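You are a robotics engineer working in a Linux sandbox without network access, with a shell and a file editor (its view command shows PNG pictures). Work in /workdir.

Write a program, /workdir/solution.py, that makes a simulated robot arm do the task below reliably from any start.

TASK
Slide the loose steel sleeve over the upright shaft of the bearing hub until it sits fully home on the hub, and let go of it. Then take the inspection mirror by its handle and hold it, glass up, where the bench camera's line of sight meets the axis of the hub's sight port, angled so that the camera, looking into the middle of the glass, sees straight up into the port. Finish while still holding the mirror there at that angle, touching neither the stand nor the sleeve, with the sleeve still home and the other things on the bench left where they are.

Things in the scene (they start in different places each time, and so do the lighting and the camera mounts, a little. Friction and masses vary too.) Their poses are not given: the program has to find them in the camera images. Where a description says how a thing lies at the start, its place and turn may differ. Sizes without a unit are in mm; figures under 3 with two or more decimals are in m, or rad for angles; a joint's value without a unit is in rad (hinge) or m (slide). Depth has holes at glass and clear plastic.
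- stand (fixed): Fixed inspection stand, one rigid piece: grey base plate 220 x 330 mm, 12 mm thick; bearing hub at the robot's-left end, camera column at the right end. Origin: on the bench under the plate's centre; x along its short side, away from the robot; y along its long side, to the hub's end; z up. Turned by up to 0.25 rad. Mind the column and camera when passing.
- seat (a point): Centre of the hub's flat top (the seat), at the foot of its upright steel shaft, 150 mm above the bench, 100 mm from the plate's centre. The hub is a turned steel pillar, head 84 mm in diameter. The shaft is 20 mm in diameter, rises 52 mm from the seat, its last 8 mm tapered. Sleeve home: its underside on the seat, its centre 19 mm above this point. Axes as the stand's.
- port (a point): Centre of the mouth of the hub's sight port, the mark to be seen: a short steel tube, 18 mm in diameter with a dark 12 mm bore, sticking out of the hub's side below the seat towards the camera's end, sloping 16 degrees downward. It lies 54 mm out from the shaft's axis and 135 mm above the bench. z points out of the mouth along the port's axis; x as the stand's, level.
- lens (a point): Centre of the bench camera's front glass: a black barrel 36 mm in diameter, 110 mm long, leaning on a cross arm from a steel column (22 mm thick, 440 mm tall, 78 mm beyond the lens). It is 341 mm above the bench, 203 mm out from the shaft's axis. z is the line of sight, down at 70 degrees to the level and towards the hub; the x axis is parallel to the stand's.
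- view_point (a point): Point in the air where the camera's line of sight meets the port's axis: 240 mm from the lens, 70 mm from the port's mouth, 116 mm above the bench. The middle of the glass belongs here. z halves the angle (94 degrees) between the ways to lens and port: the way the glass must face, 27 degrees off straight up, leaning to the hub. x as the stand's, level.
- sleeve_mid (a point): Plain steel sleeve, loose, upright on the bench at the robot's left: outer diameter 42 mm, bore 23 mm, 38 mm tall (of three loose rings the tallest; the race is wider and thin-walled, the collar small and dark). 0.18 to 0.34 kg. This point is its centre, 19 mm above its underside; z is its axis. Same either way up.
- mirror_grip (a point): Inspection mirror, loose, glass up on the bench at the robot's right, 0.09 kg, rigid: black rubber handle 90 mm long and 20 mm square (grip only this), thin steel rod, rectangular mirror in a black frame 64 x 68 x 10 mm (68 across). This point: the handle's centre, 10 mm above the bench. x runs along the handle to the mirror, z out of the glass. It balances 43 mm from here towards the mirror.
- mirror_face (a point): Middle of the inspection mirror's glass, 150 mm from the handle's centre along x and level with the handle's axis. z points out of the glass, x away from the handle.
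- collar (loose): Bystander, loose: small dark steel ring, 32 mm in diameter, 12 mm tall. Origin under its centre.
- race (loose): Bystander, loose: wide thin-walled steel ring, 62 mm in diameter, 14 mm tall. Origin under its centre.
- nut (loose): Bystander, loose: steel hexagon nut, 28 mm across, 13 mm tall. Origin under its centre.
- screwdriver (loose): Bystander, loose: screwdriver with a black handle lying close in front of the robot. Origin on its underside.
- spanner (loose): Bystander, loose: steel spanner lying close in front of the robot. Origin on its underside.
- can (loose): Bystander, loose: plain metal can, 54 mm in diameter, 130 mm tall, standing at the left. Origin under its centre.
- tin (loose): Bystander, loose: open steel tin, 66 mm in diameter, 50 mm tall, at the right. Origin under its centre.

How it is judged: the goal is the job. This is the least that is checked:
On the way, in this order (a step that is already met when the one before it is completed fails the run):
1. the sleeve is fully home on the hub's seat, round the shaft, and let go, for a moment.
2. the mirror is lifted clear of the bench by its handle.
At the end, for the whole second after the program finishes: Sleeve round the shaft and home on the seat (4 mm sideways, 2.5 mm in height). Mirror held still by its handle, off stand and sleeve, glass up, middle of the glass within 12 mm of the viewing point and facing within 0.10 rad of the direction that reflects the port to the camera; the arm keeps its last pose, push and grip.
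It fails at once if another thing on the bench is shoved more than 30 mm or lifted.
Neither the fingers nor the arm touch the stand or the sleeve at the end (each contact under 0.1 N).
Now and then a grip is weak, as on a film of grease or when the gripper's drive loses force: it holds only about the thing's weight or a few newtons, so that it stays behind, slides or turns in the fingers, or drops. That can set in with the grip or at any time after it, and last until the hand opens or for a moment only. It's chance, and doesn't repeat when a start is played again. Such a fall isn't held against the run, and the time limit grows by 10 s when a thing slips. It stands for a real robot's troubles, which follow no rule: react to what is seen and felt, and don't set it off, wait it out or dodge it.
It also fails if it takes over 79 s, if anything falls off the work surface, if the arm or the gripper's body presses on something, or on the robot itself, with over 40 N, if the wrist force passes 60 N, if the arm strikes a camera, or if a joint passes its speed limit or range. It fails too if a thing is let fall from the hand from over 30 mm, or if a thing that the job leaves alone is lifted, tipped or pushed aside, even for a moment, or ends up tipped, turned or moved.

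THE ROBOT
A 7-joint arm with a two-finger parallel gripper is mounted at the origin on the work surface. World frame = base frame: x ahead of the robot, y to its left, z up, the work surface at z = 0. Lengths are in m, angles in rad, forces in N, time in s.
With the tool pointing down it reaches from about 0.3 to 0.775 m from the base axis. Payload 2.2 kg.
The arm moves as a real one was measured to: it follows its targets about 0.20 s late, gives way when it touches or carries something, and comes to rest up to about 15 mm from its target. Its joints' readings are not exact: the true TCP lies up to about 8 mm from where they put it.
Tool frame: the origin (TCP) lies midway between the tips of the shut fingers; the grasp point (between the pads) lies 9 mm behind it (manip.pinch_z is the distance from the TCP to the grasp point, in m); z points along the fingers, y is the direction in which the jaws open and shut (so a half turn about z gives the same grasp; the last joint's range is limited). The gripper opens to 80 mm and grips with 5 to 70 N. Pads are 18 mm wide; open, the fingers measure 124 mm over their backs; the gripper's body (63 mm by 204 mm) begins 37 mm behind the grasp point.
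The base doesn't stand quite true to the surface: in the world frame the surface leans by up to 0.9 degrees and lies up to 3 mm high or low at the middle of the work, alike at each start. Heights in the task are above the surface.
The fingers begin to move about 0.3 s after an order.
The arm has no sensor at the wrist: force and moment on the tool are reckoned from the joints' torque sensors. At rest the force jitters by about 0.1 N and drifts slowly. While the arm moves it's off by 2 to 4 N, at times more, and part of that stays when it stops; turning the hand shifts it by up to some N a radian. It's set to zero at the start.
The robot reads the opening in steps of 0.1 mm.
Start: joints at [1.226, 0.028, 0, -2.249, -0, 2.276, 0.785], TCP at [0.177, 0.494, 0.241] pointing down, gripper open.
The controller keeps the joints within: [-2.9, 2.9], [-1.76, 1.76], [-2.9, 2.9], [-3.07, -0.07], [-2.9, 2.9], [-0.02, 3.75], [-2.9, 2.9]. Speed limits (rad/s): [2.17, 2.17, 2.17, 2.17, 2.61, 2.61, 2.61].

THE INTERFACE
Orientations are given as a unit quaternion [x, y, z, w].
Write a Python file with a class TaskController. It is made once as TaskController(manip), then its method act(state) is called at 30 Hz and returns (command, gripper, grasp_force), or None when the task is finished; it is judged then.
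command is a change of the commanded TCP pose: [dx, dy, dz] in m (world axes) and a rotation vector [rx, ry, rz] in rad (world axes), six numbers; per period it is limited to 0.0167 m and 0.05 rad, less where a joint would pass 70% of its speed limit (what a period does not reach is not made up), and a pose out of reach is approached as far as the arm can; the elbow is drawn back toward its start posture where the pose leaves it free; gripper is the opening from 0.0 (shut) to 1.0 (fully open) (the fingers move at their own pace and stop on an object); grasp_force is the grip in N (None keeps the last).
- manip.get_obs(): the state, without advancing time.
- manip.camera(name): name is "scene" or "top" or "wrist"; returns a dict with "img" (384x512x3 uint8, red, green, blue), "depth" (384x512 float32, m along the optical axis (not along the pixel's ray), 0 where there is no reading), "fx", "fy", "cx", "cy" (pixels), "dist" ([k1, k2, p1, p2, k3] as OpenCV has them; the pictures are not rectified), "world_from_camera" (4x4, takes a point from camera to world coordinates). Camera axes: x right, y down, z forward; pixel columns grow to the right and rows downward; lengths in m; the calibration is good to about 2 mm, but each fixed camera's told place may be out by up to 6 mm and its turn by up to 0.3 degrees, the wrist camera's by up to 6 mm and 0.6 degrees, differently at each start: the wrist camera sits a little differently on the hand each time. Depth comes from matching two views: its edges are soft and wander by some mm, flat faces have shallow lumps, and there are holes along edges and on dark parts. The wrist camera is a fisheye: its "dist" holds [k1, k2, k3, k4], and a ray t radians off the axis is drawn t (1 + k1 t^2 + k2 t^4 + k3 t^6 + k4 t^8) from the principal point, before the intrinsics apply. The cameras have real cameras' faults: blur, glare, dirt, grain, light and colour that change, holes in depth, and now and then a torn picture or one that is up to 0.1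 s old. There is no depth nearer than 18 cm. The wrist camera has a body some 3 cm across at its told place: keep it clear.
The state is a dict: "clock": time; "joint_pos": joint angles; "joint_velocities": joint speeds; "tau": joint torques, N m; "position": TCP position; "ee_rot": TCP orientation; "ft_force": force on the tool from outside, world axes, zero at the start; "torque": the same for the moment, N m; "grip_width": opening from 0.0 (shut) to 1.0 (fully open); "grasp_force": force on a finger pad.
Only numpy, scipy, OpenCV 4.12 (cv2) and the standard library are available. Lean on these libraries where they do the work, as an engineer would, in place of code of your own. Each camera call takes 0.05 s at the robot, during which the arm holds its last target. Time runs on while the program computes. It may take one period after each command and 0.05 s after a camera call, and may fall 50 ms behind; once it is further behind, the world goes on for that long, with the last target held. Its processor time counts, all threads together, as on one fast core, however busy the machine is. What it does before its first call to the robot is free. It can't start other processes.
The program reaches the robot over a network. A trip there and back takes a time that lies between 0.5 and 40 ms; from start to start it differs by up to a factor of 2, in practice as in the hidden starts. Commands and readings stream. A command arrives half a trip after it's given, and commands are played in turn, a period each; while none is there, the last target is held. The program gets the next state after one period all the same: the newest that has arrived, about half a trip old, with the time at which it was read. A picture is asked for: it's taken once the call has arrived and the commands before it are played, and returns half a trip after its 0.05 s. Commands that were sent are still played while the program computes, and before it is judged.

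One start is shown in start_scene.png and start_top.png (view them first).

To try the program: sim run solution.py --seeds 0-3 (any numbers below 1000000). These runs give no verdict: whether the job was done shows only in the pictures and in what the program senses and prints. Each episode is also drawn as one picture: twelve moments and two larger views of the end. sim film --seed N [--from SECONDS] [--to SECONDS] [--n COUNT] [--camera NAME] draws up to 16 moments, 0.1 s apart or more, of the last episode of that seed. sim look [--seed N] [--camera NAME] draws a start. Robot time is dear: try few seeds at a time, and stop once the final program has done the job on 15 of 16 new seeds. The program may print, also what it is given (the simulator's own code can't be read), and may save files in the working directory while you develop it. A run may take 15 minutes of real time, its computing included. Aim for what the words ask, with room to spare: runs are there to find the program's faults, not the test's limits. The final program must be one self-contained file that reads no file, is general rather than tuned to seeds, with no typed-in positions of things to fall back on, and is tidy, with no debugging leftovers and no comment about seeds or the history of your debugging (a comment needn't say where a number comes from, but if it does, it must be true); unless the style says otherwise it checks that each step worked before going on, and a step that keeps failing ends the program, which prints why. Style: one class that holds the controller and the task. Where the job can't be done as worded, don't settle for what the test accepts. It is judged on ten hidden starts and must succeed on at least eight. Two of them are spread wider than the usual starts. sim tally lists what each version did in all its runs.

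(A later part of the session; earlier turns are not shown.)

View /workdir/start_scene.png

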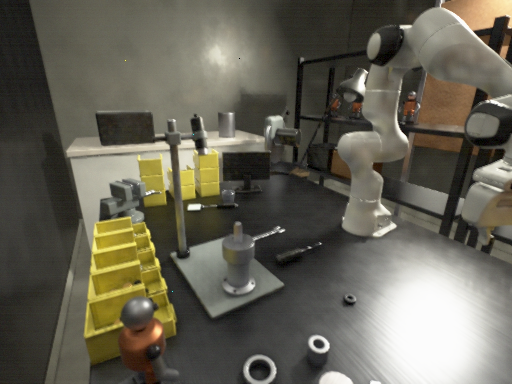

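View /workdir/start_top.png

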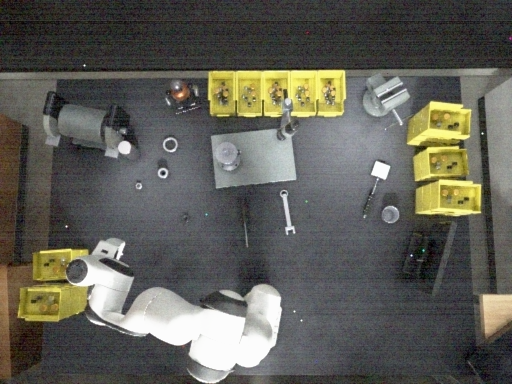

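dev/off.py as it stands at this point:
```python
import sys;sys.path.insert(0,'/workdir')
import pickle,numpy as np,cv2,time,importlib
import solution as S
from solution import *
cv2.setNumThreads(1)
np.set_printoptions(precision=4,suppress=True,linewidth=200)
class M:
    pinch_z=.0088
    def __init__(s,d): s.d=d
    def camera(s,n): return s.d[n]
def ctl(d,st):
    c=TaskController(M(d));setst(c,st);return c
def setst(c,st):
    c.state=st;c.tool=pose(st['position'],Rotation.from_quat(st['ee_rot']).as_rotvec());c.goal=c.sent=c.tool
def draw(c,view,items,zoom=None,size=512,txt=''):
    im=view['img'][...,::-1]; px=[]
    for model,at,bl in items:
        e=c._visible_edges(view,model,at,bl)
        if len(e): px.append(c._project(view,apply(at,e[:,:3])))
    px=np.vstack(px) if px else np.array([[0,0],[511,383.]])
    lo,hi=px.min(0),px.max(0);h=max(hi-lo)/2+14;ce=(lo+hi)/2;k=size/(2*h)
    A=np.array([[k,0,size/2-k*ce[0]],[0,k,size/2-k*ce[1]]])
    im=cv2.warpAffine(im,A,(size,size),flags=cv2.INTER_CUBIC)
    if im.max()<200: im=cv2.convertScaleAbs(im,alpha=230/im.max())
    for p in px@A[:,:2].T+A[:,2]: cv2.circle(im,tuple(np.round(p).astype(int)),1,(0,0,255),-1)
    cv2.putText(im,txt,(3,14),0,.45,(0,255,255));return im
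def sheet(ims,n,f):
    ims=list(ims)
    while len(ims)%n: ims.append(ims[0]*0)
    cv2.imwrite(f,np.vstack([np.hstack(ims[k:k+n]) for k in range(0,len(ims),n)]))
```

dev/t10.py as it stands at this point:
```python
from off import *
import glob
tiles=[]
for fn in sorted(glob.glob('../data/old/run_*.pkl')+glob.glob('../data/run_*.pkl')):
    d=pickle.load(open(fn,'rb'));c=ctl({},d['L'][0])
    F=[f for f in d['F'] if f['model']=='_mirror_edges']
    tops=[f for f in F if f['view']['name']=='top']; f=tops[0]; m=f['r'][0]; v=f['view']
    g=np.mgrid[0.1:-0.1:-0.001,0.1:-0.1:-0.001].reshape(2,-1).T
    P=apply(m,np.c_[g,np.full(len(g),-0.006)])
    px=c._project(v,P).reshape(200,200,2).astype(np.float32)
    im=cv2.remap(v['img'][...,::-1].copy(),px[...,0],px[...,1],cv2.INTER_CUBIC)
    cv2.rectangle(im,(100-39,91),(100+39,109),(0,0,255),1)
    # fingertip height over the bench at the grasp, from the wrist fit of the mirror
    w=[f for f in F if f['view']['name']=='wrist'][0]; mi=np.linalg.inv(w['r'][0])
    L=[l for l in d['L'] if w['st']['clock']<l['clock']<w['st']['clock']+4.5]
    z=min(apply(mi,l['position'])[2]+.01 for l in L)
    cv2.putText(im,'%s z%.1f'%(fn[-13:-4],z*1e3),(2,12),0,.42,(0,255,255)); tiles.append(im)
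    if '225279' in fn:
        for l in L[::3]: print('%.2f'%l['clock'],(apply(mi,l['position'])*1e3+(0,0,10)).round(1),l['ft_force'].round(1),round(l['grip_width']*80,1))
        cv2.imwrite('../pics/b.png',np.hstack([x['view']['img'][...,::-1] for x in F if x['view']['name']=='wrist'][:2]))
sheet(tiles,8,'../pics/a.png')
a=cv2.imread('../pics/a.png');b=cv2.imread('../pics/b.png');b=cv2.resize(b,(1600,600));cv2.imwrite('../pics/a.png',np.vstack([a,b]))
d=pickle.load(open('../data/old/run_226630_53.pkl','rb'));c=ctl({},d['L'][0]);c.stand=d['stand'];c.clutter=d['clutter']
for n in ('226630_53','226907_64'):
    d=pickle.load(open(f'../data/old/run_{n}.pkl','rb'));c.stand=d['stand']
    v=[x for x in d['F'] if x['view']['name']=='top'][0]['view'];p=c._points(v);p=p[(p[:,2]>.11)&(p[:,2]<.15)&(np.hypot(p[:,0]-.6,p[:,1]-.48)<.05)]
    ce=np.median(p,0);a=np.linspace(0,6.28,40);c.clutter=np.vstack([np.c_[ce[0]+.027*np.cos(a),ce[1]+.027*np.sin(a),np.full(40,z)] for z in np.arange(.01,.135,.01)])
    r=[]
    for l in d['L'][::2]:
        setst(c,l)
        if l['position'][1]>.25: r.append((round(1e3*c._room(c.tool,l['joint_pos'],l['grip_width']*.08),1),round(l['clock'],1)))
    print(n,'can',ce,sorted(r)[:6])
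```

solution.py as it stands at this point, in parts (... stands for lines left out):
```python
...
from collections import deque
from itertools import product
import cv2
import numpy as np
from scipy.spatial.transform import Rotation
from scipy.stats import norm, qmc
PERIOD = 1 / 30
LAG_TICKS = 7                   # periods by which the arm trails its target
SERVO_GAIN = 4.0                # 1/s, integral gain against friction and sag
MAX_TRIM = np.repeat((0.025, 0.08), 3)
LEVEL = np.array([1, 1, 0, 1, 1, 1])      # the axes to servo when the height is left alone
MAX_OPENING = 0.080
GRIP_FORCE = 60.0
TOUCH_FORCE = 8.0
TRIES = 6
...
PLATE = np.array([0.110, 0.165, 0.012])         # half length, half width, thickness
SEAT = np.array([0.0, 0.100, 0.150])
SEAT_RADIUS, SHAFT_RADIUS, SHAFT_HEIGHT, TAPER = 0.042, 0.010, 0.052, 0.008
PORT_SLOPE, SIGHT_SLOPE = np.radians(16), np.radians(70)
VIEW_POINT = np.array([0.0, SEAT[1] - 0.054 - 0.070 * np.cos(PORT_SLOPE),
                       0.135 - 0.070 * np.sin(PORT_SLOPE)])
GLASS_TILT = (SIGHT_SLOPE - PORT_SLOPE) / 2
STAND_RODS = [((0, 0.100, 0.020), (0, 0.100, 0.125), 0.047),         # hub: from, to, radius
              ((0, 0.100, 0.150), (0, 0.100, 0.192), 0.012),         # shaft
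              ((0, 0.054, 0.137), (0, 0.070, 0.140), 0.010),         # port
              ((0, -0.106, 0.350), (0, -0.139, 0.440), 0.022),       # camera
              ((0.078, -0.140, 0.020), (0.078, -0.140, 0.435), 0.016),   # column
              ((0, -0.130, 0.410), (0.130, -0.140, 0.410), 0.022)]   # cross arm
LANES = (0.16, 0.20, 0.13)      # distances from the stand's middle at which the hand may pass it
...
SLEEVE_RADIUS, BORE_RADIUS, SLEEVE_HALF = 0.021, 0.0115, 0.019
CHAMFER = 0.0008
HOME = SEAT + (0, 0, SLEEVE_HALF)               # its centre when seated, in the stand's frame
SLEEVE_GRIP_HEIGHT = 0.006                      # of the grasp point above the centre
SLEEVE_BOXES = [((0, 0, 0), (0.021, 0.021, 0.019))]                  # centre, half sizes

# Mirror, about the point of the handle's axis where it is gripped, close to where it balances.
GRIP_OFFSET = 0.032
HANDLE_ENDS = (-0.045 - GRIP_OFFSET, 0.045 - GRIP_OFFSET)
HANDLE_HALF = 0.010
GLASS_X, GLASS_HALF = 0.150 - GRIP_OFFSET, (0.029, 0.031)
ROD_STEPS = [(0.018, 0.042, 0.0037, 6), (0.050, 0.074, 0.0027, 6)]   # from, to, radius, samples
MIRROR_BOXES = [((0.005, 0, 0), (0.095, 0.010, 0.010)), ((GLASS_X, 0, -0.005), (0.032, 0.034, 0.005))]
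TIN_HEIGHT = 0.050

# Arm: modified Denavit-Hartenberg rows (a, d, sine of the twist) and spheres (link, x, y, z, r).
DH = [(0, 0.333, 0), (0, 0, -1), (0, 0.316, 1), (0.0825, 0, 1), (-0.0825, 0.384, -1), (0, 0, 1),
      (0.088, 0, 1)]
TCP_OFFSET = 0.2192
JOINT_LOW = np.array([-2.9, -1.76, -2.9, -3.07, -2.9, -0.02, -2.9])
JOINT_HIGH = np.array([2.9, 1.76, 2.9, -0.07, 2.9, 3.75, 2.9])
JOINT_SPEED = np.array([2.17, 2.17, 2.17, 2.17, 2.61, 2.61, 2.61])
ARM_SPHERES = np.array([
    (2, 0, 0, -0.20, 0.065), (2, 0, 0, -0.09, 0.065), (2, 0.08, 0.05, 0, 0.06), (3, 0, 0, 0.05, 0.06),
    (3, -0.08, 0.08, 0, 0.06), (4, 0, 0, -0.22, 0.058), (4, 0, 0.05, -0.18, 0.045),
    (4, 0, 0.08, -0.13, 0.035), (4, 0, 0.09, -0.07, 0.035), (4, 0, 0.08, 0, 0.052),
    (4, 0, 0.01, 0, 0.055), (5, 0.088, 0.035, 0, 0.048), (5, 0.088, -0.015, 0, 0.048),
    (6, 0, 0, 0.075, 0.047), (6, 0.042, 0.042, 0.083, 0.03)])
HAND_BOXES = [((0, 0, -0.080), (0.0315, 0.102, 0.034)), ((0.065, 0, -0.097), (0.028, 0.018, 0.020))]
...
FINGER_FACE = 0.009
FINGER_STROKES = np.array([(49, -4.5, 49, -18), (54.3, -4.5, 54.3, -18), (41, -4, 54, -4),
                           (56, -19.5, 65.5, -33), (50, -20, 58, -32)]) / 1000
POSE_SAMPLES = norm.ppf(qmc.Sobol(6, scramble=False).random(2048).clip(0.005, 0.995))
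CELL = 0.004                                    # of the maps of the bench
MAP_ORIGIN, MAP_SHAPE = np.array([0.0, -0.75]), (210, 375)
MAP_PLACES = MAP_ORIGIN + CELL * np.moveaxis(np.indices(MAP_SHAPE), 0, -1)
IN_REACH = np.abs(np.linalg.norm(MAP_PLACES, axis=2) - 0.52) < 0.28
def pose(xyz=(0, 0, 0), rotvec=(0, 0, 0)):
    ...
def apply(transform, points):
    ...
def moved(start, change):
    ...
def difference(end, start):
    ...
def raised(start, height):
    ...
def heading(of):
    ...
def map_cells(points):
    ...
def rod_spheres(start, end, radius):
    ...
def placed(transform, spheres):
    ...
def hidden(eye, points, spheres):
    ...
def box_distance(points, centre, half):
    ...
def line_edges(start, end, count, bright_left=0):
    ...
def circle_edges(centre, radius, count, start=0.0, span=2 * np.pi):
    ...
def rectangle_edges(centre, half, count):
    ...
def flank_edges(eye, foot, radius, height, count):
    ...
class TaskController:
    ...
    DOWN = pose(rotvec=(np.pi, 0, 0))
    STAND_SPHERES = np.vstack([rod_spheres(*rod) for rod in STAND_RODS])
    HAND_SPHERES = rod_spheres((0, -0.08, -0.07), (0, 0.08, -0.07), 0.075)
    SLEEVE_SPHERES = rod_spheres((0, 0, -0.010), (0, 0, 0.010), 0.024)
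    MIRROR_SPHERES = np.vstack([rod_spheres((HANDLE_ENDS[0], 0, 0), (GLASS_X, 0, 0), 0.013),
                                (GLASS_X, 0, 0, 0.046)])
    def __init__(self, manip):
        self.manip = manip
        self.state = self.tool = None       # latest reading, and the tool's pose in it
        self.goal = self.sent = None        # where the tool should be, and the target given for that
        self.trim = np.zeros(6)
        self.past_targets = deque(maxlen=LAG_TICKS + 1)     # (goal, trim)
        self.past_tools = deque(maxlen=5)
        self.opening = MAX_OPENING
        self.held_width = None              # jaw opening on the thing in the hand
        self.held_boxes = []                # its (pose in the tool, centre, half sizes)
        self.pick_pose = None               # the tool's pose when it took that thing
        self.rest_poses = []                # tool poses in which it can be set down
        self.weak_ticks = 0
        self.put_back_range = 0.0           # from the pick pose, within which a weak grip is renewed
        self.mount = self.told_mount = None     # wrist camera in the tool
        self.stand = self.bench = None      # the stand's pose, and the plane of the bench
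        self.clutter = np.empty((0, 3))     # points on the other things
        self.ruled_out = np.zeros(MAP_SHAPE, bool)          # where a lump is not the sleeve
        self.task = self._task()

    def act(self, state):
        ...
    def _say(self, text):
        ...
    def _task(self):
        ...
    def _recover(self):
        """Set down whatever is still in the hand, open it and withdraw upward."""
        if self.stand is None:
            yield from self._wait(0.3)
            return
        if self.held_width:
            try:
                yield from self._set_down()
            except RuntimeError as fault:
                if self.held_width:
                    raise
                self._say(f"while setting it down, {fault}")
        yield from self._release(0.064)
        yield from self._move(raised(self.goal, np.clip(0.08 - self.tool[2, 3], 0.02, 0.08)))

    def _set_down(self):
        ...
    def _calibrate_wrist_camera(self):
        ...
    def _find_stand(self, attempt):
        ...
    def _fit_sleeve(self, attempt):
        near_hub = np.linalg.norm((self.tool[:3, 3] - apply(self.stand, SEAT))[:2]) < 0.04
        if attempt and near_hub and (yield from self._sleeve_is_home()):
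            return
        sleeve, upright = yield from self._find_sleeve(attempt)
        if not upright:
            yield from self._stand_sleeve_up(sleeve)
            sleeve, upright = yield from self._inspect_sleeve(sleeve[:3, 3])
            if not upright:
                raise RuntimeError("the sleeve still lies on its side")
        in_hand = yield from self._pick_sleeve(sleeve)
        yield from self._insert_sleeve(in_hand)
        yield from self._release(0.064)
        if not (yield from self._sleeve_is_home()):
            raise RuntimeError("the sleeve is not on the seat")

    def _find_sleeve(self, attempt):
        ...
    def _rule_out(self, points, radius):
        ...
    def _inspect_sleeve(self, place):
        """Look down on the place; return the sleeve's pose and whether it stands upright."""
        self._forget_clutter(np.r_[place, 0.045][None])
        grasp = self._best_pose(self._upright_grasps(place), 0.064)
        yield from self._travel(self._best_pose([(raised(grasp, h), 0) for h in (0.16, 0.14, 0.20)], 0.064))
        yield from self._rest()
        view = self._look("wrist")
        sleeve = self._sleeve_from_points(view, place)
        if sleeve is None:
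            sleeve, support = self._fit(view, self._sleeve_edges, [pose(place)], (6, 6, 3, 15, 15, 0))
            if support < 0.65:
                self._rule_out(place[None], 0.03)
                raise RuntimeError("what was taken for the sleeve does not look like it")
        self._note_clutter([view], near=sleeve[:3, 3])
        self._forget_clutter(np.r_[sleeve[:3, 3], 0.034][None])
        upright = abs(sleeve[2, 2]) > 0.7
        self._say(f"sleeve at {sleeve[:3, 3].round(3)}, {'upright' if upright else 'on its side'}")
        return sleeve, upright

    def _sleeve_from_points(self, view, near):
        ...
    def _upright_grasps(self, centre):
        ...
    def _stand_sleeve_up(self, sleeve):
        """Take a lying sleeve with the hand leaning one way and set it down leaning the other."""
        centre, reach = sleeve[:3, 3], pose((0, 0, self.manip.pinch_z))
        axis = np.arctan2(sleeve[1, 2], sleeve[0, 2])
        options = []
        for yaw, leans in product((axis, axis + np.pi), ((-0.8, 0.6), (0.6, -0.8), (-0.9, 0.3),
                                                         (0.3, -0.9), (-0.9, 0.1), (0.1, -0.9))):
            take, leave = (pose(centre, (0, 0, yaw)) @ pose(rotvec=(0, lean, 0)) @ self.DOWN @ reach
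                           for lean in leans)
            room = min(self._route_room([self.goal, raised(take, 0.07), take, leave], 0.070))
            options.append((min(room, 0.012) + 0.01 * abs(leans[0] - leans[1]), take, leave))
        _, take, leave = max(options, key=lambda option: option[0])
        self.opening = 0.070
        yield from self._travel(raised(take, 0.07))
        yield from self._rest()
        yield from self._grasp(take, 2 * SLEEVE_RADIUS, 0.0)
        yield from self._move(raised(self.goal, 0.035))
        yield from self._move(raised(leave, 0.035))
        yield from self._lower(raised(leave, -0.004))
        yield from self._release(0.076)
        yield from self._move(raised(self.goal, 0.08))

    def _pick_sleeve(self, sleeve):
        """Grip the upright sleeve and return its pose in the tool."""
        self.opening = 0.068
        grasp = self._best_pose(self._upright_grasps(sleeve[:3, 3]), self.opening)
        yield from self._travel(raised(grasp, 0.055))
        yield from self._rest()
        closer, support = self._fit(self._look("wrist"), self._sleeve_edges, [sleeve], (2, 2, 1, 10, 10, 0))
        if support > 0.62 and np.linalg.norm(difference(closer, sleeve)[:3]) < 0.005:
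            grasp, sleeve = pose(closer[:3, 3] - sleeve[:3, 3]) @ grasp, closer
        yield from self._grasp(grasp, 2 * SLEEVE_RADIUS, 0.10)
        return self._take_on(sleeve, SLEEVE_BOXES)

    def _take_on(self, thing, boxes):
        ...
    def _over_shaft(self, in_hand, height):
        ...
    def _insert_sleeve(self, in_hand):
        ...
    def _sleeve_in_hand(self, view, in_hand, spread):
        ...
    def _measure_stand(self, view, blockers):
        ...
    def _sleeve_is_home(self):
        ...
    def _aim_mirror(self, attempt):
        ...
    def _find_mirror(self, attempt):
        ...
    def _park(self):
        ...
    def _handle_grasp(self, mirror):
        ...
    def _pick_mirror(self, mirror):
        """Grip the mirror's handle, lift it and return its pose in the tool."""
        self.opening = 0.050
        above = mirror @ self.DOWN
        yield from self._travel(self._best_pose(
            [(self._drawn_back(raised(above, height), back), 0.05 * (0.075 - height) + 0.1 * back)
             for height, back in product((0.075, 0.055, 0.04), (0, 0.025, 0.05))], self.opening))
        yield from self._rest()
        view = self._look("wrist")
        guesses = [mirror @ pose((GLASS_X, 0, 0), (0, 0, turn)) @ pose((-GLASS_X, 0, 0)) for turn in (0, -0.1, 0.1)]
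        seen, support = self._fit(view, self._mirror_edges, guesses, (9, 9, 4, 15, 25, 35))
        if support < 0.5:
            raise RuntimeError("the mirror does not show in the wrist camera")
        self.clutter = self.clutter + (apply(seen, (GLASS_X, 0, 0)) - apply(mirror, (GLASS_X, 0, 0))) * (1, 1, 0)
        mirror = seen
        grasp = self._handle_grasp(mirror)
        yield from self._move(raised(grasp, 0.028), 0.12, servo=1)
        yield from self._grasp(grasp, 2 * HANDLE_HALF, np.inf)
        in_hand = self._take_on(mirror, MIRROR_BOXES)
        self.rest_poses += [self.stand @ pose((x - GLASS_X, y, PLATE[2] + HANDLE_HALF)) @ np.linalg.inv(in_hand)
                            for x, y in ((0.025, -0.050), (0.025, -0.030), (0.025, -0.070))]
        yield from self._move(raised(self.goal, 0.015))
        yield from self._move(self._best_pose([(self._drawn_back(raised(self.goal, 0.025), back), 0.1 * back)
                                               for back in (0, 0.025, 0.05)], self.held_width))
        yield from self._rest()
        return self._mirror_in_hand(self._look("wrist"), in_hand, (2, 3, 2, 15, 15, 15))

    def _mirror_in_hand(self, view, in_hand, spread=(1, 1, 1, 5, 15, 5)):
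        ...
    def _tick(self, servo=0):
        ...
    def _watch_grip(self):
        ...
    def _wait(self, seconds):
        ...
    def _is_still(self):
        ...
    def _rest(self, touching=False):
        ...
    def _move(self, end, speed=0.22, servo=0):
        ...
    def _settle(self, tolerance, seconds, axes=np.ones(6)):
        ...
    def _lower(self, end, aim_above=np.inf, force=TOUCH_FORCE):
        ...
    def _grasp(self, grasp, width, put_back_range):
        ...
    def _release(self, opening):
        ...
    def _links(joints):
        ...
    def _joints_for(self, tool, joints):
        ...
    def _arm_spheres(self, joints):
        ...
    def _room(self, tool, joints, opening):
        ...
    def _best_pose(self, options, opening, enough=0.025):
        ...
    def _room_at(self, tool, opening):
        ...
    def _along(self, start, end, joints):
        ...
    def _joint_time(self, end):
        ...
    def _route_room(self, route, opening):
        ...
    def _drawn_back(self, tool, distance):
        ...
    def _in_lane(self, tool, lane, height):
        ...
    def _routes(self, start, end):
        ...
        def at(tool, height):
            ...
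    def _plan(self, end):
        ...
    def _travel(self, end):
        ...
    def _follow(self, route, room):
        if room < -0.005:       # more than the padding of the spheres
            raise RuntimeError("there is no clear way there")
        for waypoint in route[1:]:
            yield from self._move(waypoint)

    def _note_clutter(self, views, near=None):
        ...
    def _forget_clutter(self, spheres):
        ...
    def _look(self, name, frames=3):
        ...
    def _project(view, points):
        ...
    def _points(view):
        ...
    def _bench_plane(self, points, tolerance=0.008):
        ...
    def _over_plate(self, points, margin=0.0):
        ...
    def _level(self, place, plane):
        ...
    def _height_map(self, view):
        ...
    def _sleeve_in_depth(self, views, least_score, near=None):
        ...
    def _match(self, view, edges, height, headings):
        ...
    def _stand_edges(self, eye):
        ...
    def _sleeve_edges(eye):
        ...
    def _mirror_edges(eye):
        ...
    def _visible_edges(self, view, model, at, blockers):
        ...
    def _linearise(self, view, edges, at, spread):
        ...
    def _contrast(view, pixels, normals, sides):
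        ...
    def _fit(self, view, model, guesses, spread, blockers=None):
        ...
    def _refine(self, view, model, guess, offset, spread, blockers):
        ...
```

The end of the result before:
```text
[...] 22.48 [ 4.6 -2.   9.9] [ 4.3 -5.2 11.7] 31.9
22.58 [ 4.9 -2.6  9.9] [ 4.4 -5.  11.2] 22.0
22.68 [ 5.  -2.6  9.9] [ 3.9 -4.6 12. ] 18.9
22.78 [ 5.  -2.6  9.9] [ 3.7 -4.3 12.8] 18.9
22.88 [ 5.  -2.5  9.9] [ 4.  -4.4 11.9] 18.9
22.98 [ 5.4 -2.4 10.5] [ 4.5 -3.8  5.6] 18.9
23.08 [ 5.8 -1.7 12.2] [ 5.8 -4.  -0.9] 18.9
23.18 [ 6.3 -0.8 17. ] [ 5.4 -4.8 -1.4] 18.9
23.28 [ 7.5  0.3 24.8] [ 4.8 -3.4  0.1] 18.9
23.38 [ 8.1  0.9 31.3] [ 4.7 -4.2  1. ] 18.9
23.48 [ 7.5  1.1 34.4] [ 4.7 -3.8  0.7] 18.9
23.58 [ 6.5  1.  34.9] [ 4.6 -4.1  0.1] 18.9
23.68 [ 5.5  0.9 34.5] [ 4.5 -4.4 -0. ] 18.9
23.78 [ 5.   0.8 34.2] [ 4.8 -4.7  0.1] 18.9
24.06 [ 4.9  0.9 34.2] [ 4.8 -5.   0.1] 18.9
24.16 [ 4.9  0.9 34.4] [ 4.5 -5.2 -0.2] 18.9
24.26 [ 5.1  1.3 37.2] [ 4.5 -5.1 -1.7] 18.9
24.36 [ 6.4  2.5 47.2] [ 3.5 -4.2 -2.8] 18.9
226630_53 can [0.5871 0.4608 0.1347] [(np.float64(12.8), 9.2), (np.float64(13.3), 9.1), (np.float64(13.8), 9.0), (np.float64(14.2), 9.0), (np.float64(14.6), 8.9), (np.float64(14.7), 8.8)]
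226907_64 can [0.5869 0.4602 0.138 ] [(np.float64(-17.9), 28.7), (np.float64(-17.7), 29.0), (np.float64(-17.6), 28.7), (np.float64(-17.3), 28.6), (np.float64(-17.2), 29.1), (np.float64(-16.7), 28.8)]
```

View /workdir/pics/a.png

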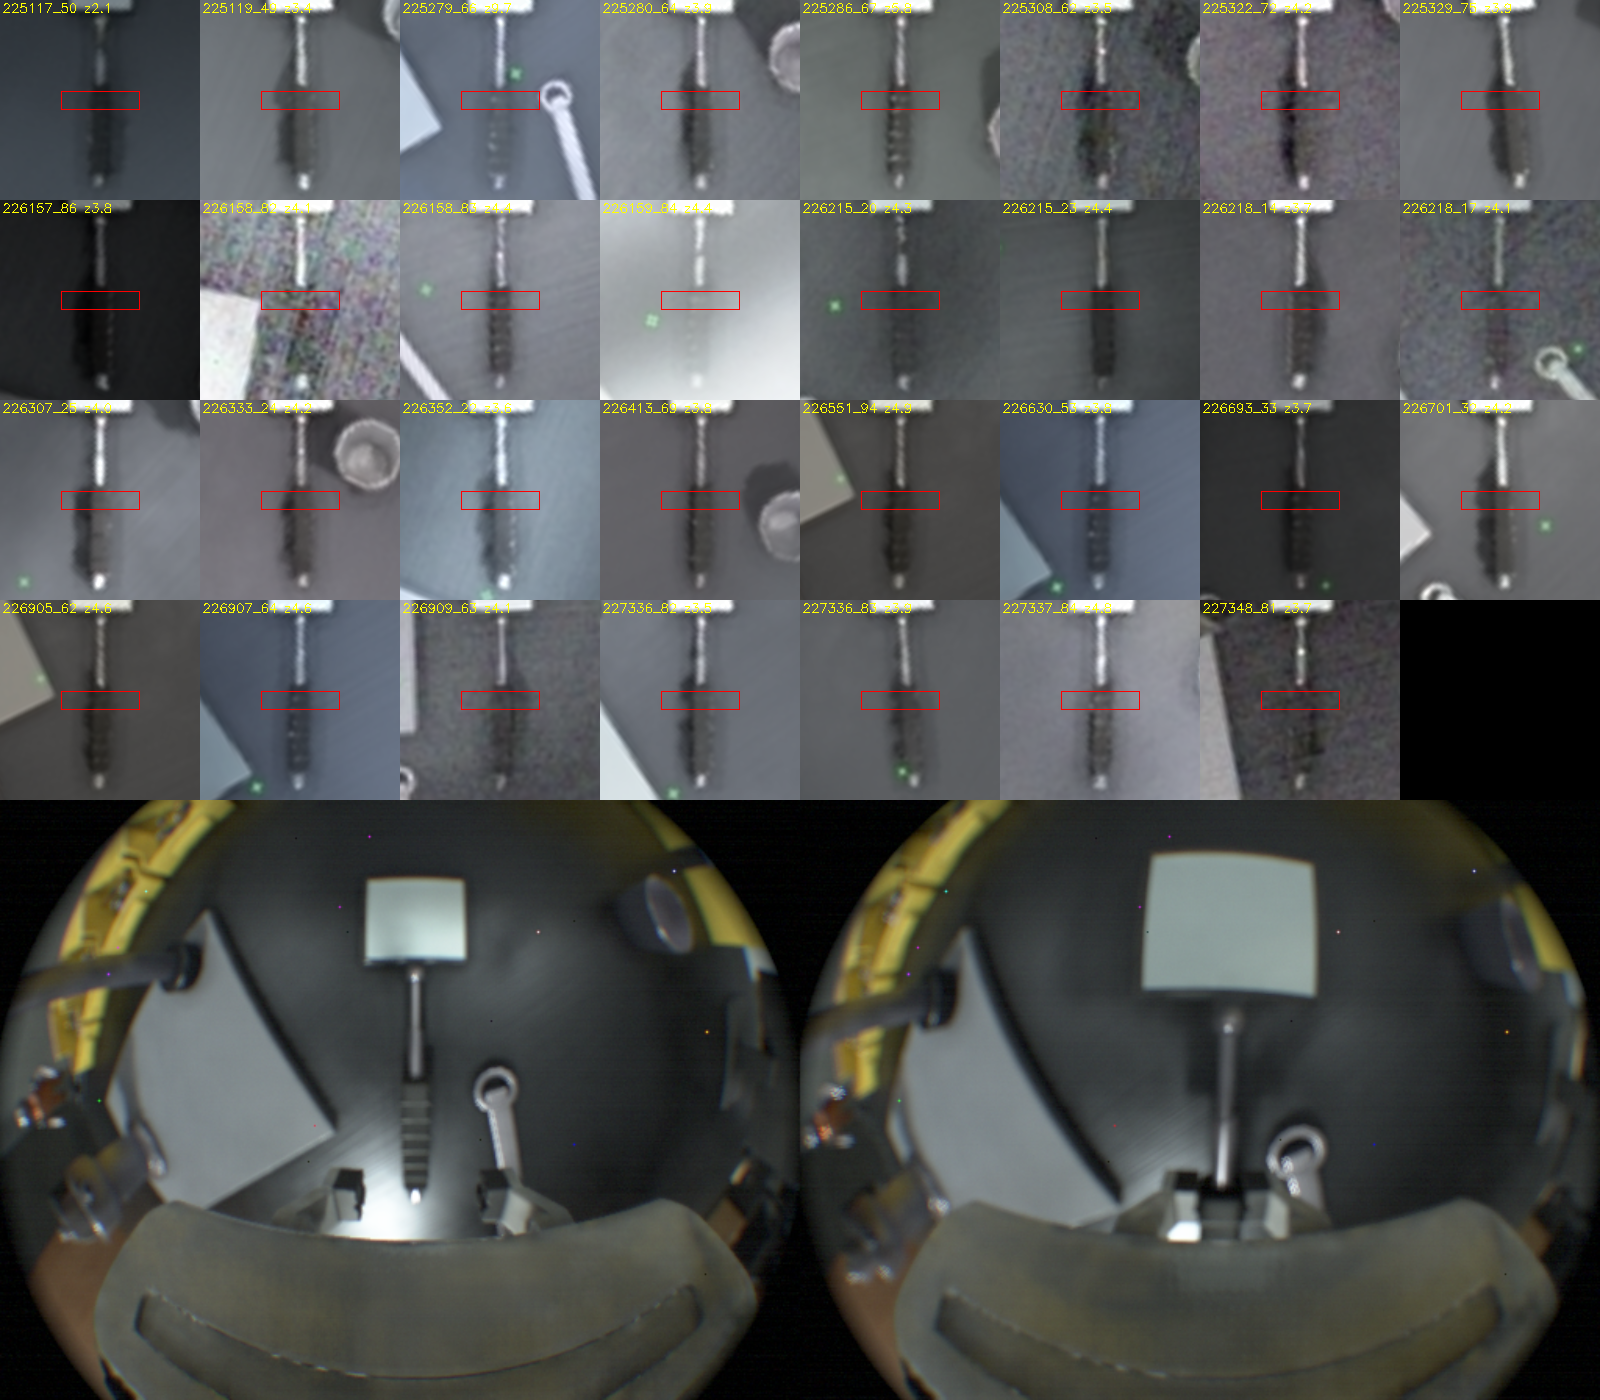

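```bash
cd /workdir; cp solution.py dev/solution_v13.py; python3 - <<'E'
s=open('solution.py').read()
def rep(a,b):
    global s
    assert s.count(a)==1,(a,s.count(a)); s=s.replace(a,b)
rep("HANDLE_HALF = 0.010\n","HANDLE_HALF = 0.010\nHANDLE_OPENING = 0.035          # narrow: the fingertips go down among things too flat to show in depth\n")
rep("        self.opening = 0.050\n","        self.opening = HANDLE_OPENING\n")
rep("        self.held_width = None              # jaw opening on the thing in the hand\n",
    "        self.approach_opening = MAX_OPENING     # before the last grasp, and so known to fit there\n        self.held_width = None              # jaw opening on the thing in the hand\n")
rep("""        yield from self._release(0.064)
        yield from self._move(raised(self.goal, np.clip""","""        yield from self._release(self.approach_opening)
        yield from self._move(raised(self.goal, np.clip""")
rep("        self.opening = 0.0\n","        self.approach_opening, self.opening = self.opening, 0.0\n")
rep("""abs(leans[0] - leans[1]), take, leave))
        _, take, leave = max(options, key=lambda option: option[0])
""","""abs(leans[0] - leans[1]), room, take, leave))
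        _, room, take, leave = max(options, key=lambda option: option[0])
        if room < -PADDING:
            raise RuntimeError("there is no room to stand the sleeve up")
""")
rep("        if room < -0.005:       # more than the padding of the spheres\n","        if room < -PADDING:\n")
rep("TRIES = 6\n","PADDING = 0.005                 # by which the shapes used for keeping clear are too large\nTRIES = 6\n")
open('solution.py','w').write(s)
E
diff dev/solution_v13.py solution.py; grep -n "opening" solution.py | sed -n '1,200p' | awk -F: '$1>900'; awk 'length>120' solution.py
cat > dev/t11.py <<'E'
from off import *
# replay the stand-up choice on the recorded lying-sleeve scenes
for n in ('226905_62','226907_64','226909_63'):
    d=pickle.load(open(f'../data/old/run_{n}.pkl','rb'));c=ctl({},d['L'][0]);c.stand=d['stand'];c.mount=d['mount']
    t,m=[x for x in d['msgs'] if x[1].endswith('on its side') and x[1].startswith('sleeve')][0]
    v=[x for x in d['F'] if x['view']['name']=='top'][0]['view'];c.bench=c._bench_plane(c._points(v));c.bench[2]=-c.bench[:2]@c._points(v)[:,:2].mean(0)
    c._note_clutter([v]);ce=np.array([float(x) for x in m.split('[')[1].split(']')[0].split()]);c._forget_clutter(np.r_[ce,.05][None])
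    g=[l for l in d['L'] if l['clock']>t and l['op']==0][0];yaw=np.arctan2(g['goal'][1,1],g['goal'][0,1])+np.pi/2
    setst(c,[l for l in d['L'] if l['clock']>=t][0]);c.past_tools.append(c.tool)
    try: next(c._stand_sleeve_up(pose(ce,np.pi/2*np.array([-np.sin(yaw),np.cos(yaw),0]))));print(n,'goes ahead')
    except RuntimeError as e: print(n,e)
E
cd dev; python3 t11.py; cd ..; for s in 3 4 5 6; do ls pics/film_29_$s.png; done; python3 - <<'E'
import cv2,numpy as np
cv2.imwrite('/workdir/pics/a.png',np.hstack([cv2.imread(f'/workdir/pics/film_29_{s}.png')[775:1025,750:1100] for s in (3,4,5,6)]))
E
```

View /workdir/pics/a.png

```text
22a23
> PADDING = 0.005                 # by which the shapes used for keeping clear are too large
51a53
> HANDLE_OPENING = 0.035          # narrow: the fingertips go down among things too flat to show in depth
190a193
>         self.approach_opening = MAX_OPENING     # before the last grasp, and so known to fit there
245c248
<         yield from self._release(0.064)
---
>         yield from self._release(self.approach_opening)
389,390c392,395
<             options.append((min(room, 0.012) + 0.01 * abs(leans[0] - leans[1]), take, leave))
<         _, take, leave = max(options, key=lambda option: option[0])
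---
>             options.append((min(room, 0.012) + 0.01 * abs(leans[0] - leans[1]), room, take, leave))
>         _, room, take, leave = max(options, key=lambda option: option[0])
>         if room < -PADDING:
>             raise RuntimeError("there is no room to stand the sleeve up")
559c564
<         self.opening = 0.050
---
>         self.opening = HANDLE_OPENING
680c685
<         self.opening = 0.0
---
>         self.approach_opening, self.opening = self.opening, 0.0
862c867
<         if room < -0.005:       # more than the padding of the spheres
---
>         if room < -PADDING:
226905_62 goes ahead
226907_64 there is no room to stand the sleeve up
226909_63 goes ahead
pics/film_29_3.png
pics/film_29_4.png
pics/film_29_5.png
pics/film_29_6.png
```

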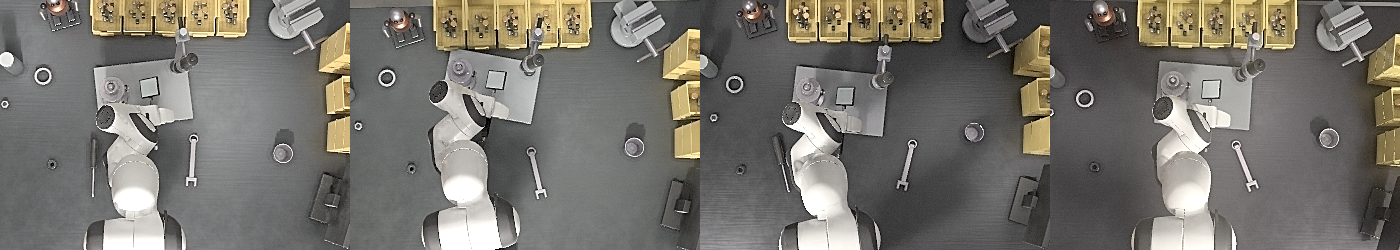

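```bash
cd /workdir; sed -i 's/# by which the shapes used for keeping clear are too large/# overlap that is put down to the generous shapes used for keeping clear/' solution.py; awk 'length>120' solution.py; sim run solution.py --seeds 5 | grep -vE "wrist camera|printed"; sim tally | tail -1
```

```text
seed 5: ran (31.53 s, 1.15 s of it while the program computed)
  peaks (forces smoothed over 0.04 s; joint_speed as a share of its limit): {'wrist_N': 7.09, 'joint_speed': 0.44}
      0.0 s  stand at [0.561 0.01 ], turned -0.12
      3.7 s  sleeve at [0.518 0.285 0.023], upright
     14.4 s  sleeve lowered to [-1.9  0.5 -0.4] mm from home
     16.5 s  the ring round the shaft stands 37.8 mm above the seat
     16.5 s  mirror at [ 0.423 -0.205], turned -0.62
     27.6 s  glass 33.3 mm and 0.022 rad from the viewing pose
     29.1 s  glass 0.9 mm and 0.006 rad from the viewing pose
     30.1 s  glass 1.5 mm and 0.012 rad from the viewing pose
     30.1 s  done
seed 5 drawn, picture: /workdir/pics/film_70_5.png
1 run
version 14, solution.py as it stands: 1 runs, on seeds 5; peak wrist force 7 N, highest fall 0 mm, largest shift of a thing to be left alone 0 mm
```

```bash
cd /workdir; sim run solution.py --seeds 2000-2007 | grep -vE "wrist camera|stand at|mirror at|printed|sleeve at"; sim tally | tail -1
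```

```text
seed 2000: ran (33.88 s, 1.18 s of it while the program computed)
  peaks (forces smoothed over 0.04 s; joint_speed as a share of its limit): {'wrist_N': 6.28, 'joint_speed': 0.4}
     13.1 s  sleeve lowered to [-0.5 -0.1  1.8] mm from home
     15.2 s  the ring round the shaft stands 37.8 mm above the seat
     28.4 s  glass 39.3 mm and 0.017 rad from the viewing pose
     31.5 s  glass 1.9 mm and 0.015 rad from the viewing pose
     32.4 s  glass 2.2 mm and 0.017 rad from the viewing pose
     32.4 s  done
seed 2001: ran (32.45 s, 1.16 s of it while the program computed)
  peaks (forces smoothed over 0.04 s; joint_speed as a share of its limit): {'wrist_N': 12.6, 'joint_speed': 0.48}
     14.4 s  sleeve lowered to [-0.   0.6  0.3] mm from home
     16.6 s  the ring round the shaft stands 38.0 mm above the seat
     28.4 s  glass 30.8 mm and 0.018 rad from the viewing pose
     30.0 s  glass 2.2 mm and 0.005 rad from the viewing pose
     31.0 s  glass 2.3 mm and 0.010 rad from the viewing pose
     31.0 s  done
seed 2002: ran (34.98 s, 1.27 s of it while the program computed)
  peaks (forces smoothed over 0.04 s; joint_speed as a share of its limit): {'wrist_N': 8.4, 'joint_speed': 0.4}
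     13.4 s  sleeve lowered to [-0.2  0.8  0. ] mm from home
     15.5 s  the ring round the shaft stands 38.0 mm above the seat
     29.5 s  glass 36.3 mm and 0.015 rad from the viewing pose
     32.5 s  glass 0.8 mm and 0.011 rad from the viewing pose
     33.5 s  glass 1.4 mm and 0.016 rad from the viewing pose
     33.5 s  done
seed 2003: ran (32.99 s, 1.22 s of it while the program computed)
  peaks (forces smoothed over 0.04 s; joint_speed as a share of its limit): {'wrist_N': 11.96, 'joint_speed': 0.48}
     14.1 s  sleeve lowered to [-0.5 -0.  -0. ] mm from home
     16.2 s  the ring round the shaft stands 37.8 mm above the seat
     28.8 s  glass 34.1 mm and 0.014 rad from the viewing pose
     30.6 s  glass 1.7 mm and 0.005 rad from the viewing pose
     31.5 s  glass 1.4 mm and 0.006 rad from the viewing pose
     31.5 s  done
seed 2004: ran (32.59 s, 1.18 s of it while the program computed)
  peaks (forces smoothed over 0.04 s; joint_speed as a share of its limit): {'wrist_N': 7.76, 'joint_speed': 0.47}
     14.3 s  sleeve lowered to [-0.9 -0.2 -0. ] mm from home
     16.5 s  the ring round the shaft stands 37.8 mm above the seat
     27.6 s  glass 32.1 mm and 0.018 rad from the viewing pose
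     30.2 s  glass 1.4 mm and 0.012 rad from the viewing pose
     31.1 s  glass 1.5 mm and 0.016 rad from the viewing pose
     31.1 s  done
seed 2005: ran (61.11 s, 1.39 s of it while the program computed)
  peaks (forces smoothed over 0.04 s; joint_speed as a share of its limit): {'wrist_N': 6.48, 'joint_speed': 0.53}
     10.3 s  failed to fit the sleeve: the grip has gone weak
     30.2 s  sleeve lowered to [-1.9  0.8  0.3] mm from home
     32.3 s  the ring round the shaft stands 38.0 mm above the seat
     44.5 s  glass 32.8 mm and 0.017 rad from the viewing pose
     45.8 s  failed to aim the mirror: the grip has gone weak
     57.0 s  glass 29.1 mm and 0.021 rad from the viewing pose
     58.7 s  glass 1.4 mm and 0.006 rad from the viewing pose
     59.6 s  glass 1.7 mm and 0.007 rad from the viewing pose
     59.6 s  done
seed 2006: ran (33.75 s, 1.18 s of it while the program computed)
  peaks (forces smoothed over 0.04 s; joint_speed as a share of its limit): {'wrist_N': 6.54, 'joint_speed': 0.39}
     14.4 s  sleeve lowered to [-2.3  0.7 -0.7] mm from home
     16.6 s  the ring round the shaft stands 38.1 mm above the seat
     29.1 s  glass 30.3 mm and 0.023 rad from the viewing pose
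     31.3 s  glass 2.0 mm and 0.008 rad from the viewing pose
     32.3 s  glass 3.0 mm and 0.015 rad from the viewing pose
     32.3 s  done
seed 2007: ran (32.28 s, 1.17 s of it while the program computed)
  peaks (forces smoothed over 0.04 s; joint_speed as a share of its limit): {'wrist_N': 9.32, 'joint_speed': 0.4}
     12.9 s  sleeve lowered to [-0.4  0.7 -1.6] mm from home
     15.0 s  the ring round the shaft stands 38.1 mm above the seat
     27.7 s  glass 30.4 mm and 0.024 rad from the viewing pose
     29.9 s  glass 1.6 mm and 0.012 rad from the viewing pose
     30.8 s  glass 2.2 mm and 0.019 rad from the viewing pose
     30.8 s  done
seed 2000 drawn, picture: /workdir/pics/film_78_2000.png
seed 2001 drawn, picture: /workdir/pics/film_78_2001.png
seed 2002 drawn, picture: /workdir/pics/film_78_2002.png
seed 2003 drawn, picture: /workdir/pics/film_78_2003.png
seed 2004 drawn, picture: /workdir/pics/film_78_2004.png
seed 2005 drawn, picture: /workdir/pics/film_78_2005.png
seed 2006 drawn, picture: /workdir/pics/film_78_2006.png
seed 2007 drawn, picture: /workdir/pics/film_78_2007.png
8 run
version 14, solution.py as it stands: 9 runs, on seeds 5,2000-2007; peak wrist force 13 N, highest fall 0 mm, largest shift of a thing to be left alone 0 mm
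```

```bash
cd /workdir; sim run solution.py --seeds 2008-2015 | grep -vE "wrist camera|stand at|mirror at|printed|sleeve at"; sim tally | tail -1; python3 - <<'E'
import cv2, numpy as np, glob
t=[]
for s in range(2000,2016):
    im=cv2.imread(glob.glob(f"pics/film_*_{s}.png")[0])
    e=np.hstack([cv2.resize(im[675:,:600],(270,203),interpolation=cv2.INTER_AREA),im[790:993,770:980]])
    cv2.putText(e,str(s),(5,195),0,.7,(0,0,255),2); t.append(e)
cv2.imwrite("pics/endA.png",np.vstack([np.hstack(t[i:i+4]) for i in range(0,16,4)]))
E
```

View /workdir/pics/endA.png

View /workdir/pics/film_78_2005.png

```text
seed 2008: ran (34.87 s, 1.29 s of it while the program computed)
  peaks (forces smoothed over 0.04 s; joint_speed as a share of its limit): {'wrist_N': 9.56, 'joint_speed': 0.41}
     13.7 s  sleeve lowered to [-0.2  0.5  1.1] mm from home
     15.8 s  the ring round the shaft stands 37.7 mm above the seat
     29.3 s  glass 39.8 mm and 0.023 rad from the viewing pose
     32.4 s  glass 1.7 mm and 0.006 rad from the viewing pose
     33.4 s  glass 2.1 mm and 0.007 rad from the viewing pose
     33.4 s  done
seed 2009: ran (34.66 s, 1.15 s of it while the program computed)
  peaks (forces smoothed over 0.04 s; joint_speed as a share of its limit): {'wrist_N': 8.09, 'joint_speed': 0.42}
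     14.9 s  sleeve lowered to [-0.8 -0.1 -0.5] mm from home
     17.1 s  the ring round the shaft stands 37.7 mm above the seat
     30.2 s  glass 32.6 mm and 0.019 rad from the viewing pose
     32.3 s  glass 2.0 mm and 0.010 rad from the viewing pose
     33.2 s  glass 2.6 mm and 0.018 rad from the viewing pose
     33.2 s  done
seed 2010: ran (58.29 s, 1.53 s of it while the program computed)
  peaks (forces smoothed over 0.04 s; joint_speed as a share of its limit): {'wrist_N': 10.17, 'joint_speed': 0.43}
      9.4 s  failed to fit the sleeve: the grip has gone weak
     22.1 s  failed to fit the sleeve: the grip has gone weak
     22.5 s  while setting it down, it slipped out of the fingers
     38.2 s  sleeve lowered to [-0.8 -0.1  0.2] mm from home
     40.3 s  the ring round the shaft stands 37.9 mm above the seat
     52.8 s  glass 36.4 mm and 0.021 rad from the viewing pose
     55.9 s  glass 1.1 mm and 0.013 rad from the viewing pose
     56.8 s  glass 0.6 mm and 0.019 rad from the viewing pose
     56.8 s  done
seed 2011: ran (36.48 s, 1.33 s of it while the program computed)
  peaks (forces smoothed over 0.04 s; joint_speed as a share of its limit): {'wrist_N': 5.76, 'joint_speed': 0.43}
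     14.7 s  sleeve lowered to [-0.7 -0.3  1.2] mm from home
     16.8 s  the ring round the shaft stands 37.8 mm above the seat
     30.9 s  glass 39.2 mm and 0.020 rad from the viewing pose
     34.0 s  glass 2.6 mm and 0.019 rad from the viewing pose
     35.0 s  glass 2.6 mm and 0.024 rad from the viewing pose
     35.0 s  done
seed 2012: ran (32.35 s, 1.22 s of it while the program computed)
  peaks (forces smoothed over 0.04 s; joint_speed as a share of its limit): {'wrist_N': 8.76, 'joint_speed': 0.46}
     14.3 s  sleeve lowered to [-0.4  0.4 -0.3] mm from home
     16.4 s  the ring round the shaft stands 38.0 mm above the seat
     27.9 s  glass 28.8 mm and 0.016 rad from the viewing pose
     29.9 s  glass 1.6 mm and 0.008 rad from the viewing pose
     30.9 s  glass 2.1 mm and 0.012 rad from the viewing pose
     30.9 s  done
seed 2013: ran (33.45 s, 1.26 s of it while the program computed)
  peaks (forces smoothed over 0.04 s; joint_speed as a share of its limit): {'wrist_N': 10.67, 'joint_speed': 0.44}
     14.7 s  sleeve lowered to [1.  0.9 0.8] mm from home
     16.8 s  the ring round the shaft stands 37.9 mm above the seat
     29.1 s  glass 35.3 mm and 0.018 rad from the viewing pose
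     31.0 s  glass 1.9 mm and 0.008 rad from the viewing pose
     32.0 s  glass 2.1 mm and 0.012 rad from the viewing pose
     32.0 s  done
seed 2014: ran (30.35 s, 1.26 s of it while the program computed)
  peaks (forces smoothed over 0.04 s; joint_speed as a share of its limit): {'wrist_N': 9.34, 'joint_speed': 0.42}
     13.1 s  sleeve lowered to [-1.5  0.6 -2.9] mm from home
     15.3 s  the ring round the shaft stands 37.7 mm above the seat
     26.4 s  glass 33.8 mm and 0.018 rad from the viewing pose
     27.9 s  glass 0.9 mm and 0.006 rad from the viewing pose
     28.9 s  glass 1.7 mm and 0.015 rad from the viewing pose
     28.9 s  done
seed 2015: ran (31.9 s, 1.16 s of it while the program computed)
  peaks (forces smoothed over 0.04 s; joint_speed as a share of its limit): {'wrist_N': 8.25, 'joint_speed': 0.52}
     14.6 s  sleeve lowered to [1.7 0.2 3.6] mm from home
     16.7 s  the ring round the shaft stands 37.7 mm above the seat
     27.4 s  glass 30.1 mm and 0.020 rad from the viewing pose
     29.5 s  glass 1.4 mm and 0.008 rad from the viewing pose
     30.4 s  glass 1.6 mm and 0.014 rad from the viewing pose
     30.4 s  done
seed 2008 drawn, picture: /workdir/pics/film_86_2008.png
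seed 2009 drawn, picture: /workdir/pics/film_86_2009.png
seed 2010 drawn, picture: /workdir/pics/film_86_2010.png
seed 2011 drawn, picture: /workdir/pics/film_86_2011.png
seed 2012 drawn, picture: /workdir/pics/film_86_2012.png
seed 2013 drawn, picture: /workdir/pics/film_86_2013.png
seed 2014 drawn, picture: /workdir/pics/film_86_2014.png
seed 2015 drawn, picture: /workdir/pics/film_86_2015.png
8 run
version 14, solution.py as it stands: 17 runs, on seeds 5,2000-2015; peak wrist force 13 N, highest fall 0 mm, largest shift of a thing to be left alone 0 mm
```

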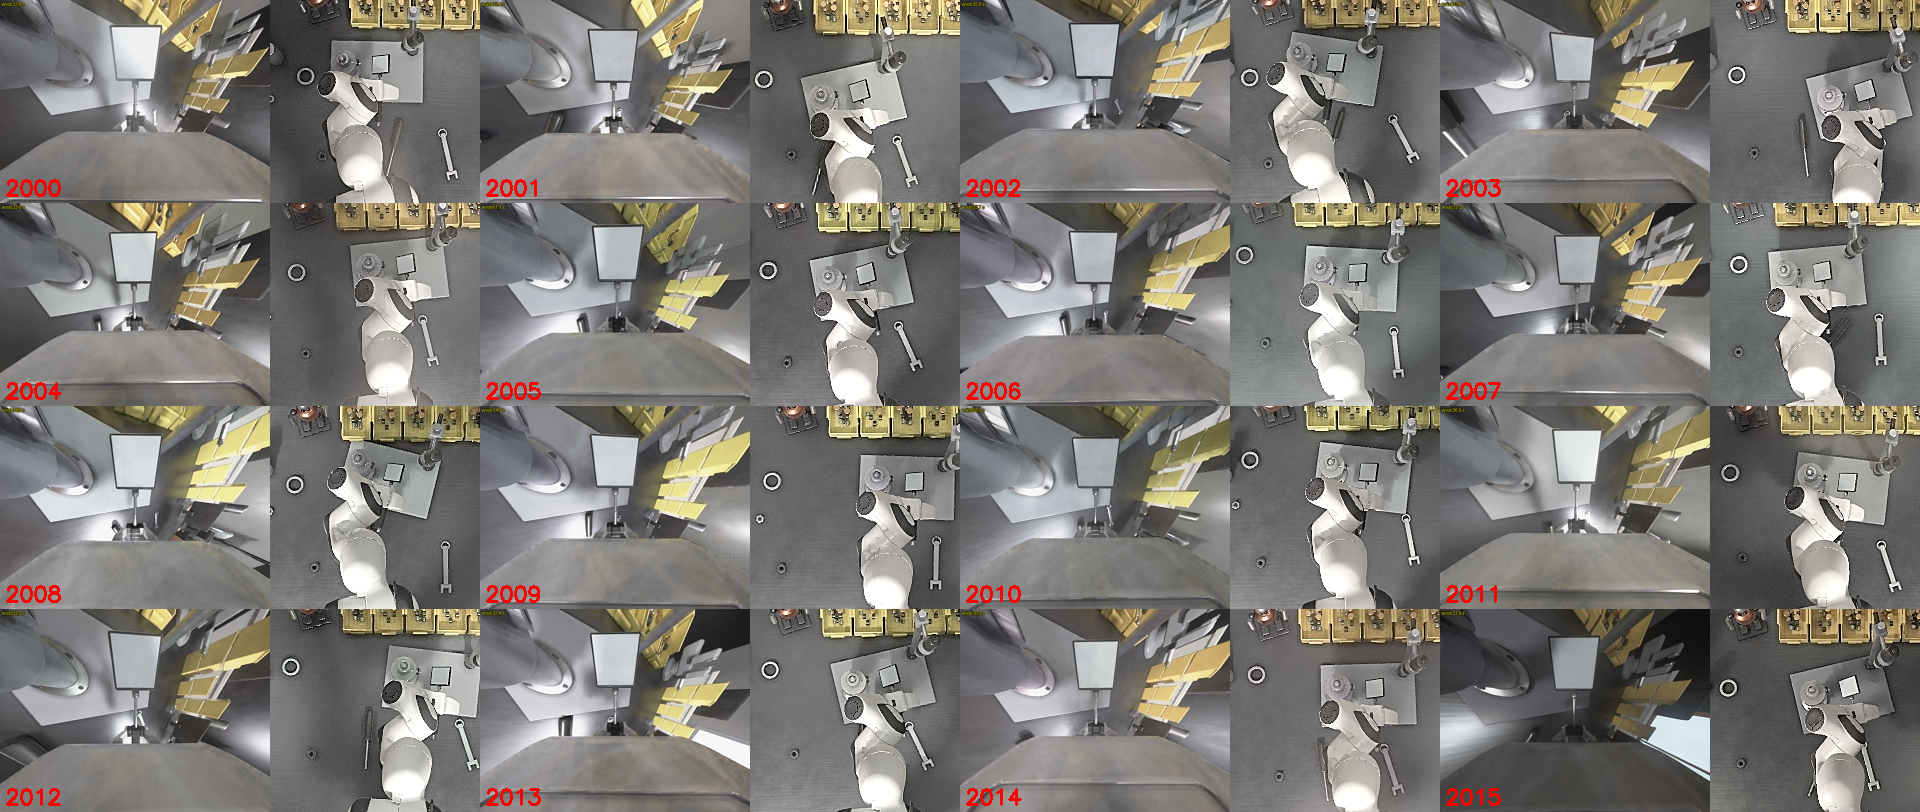

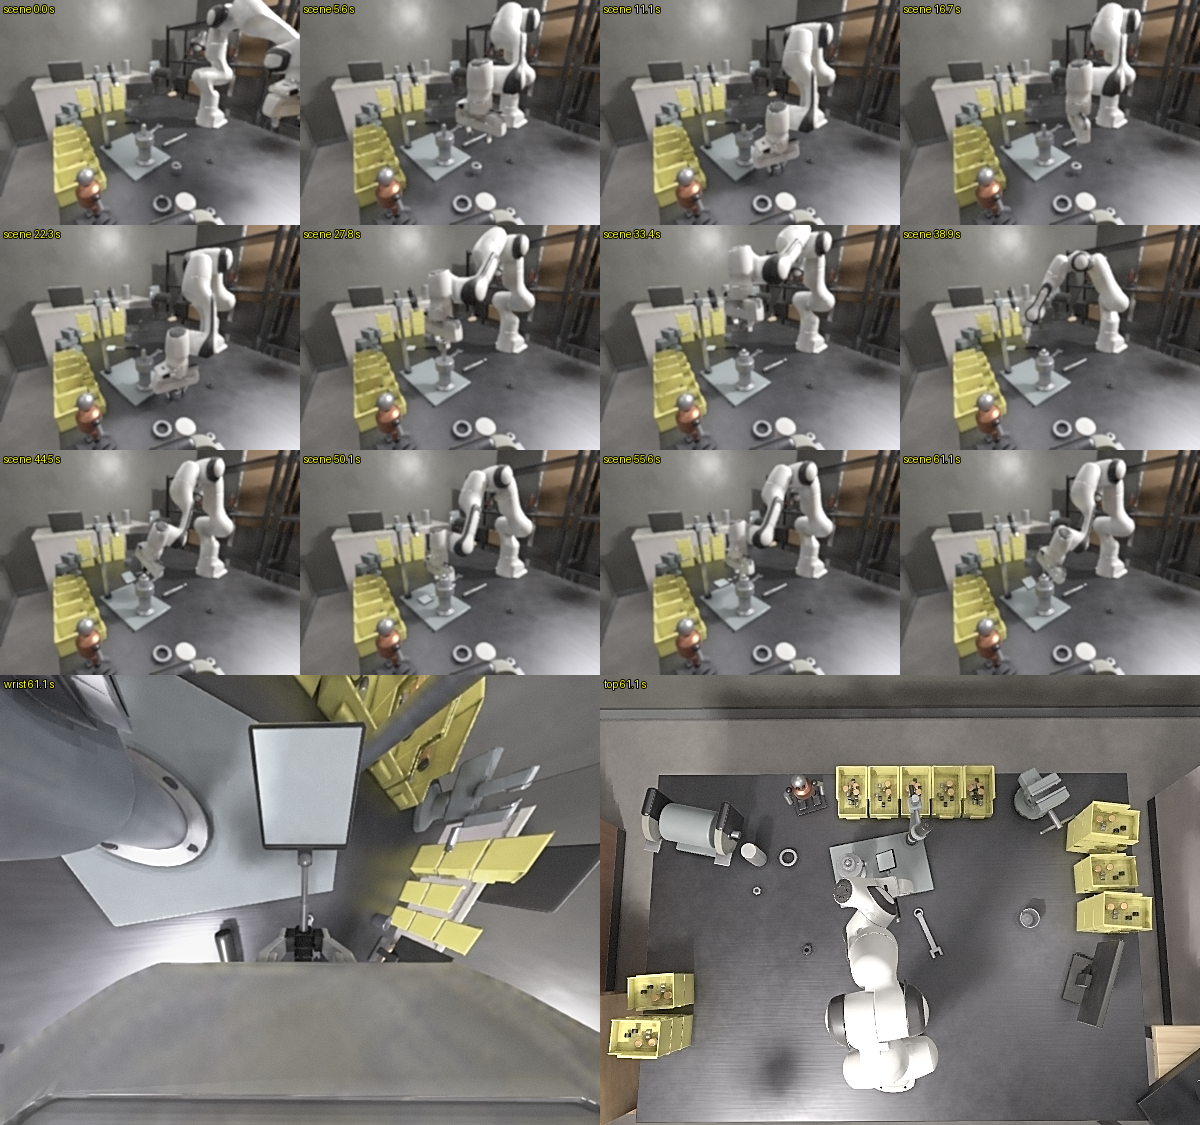

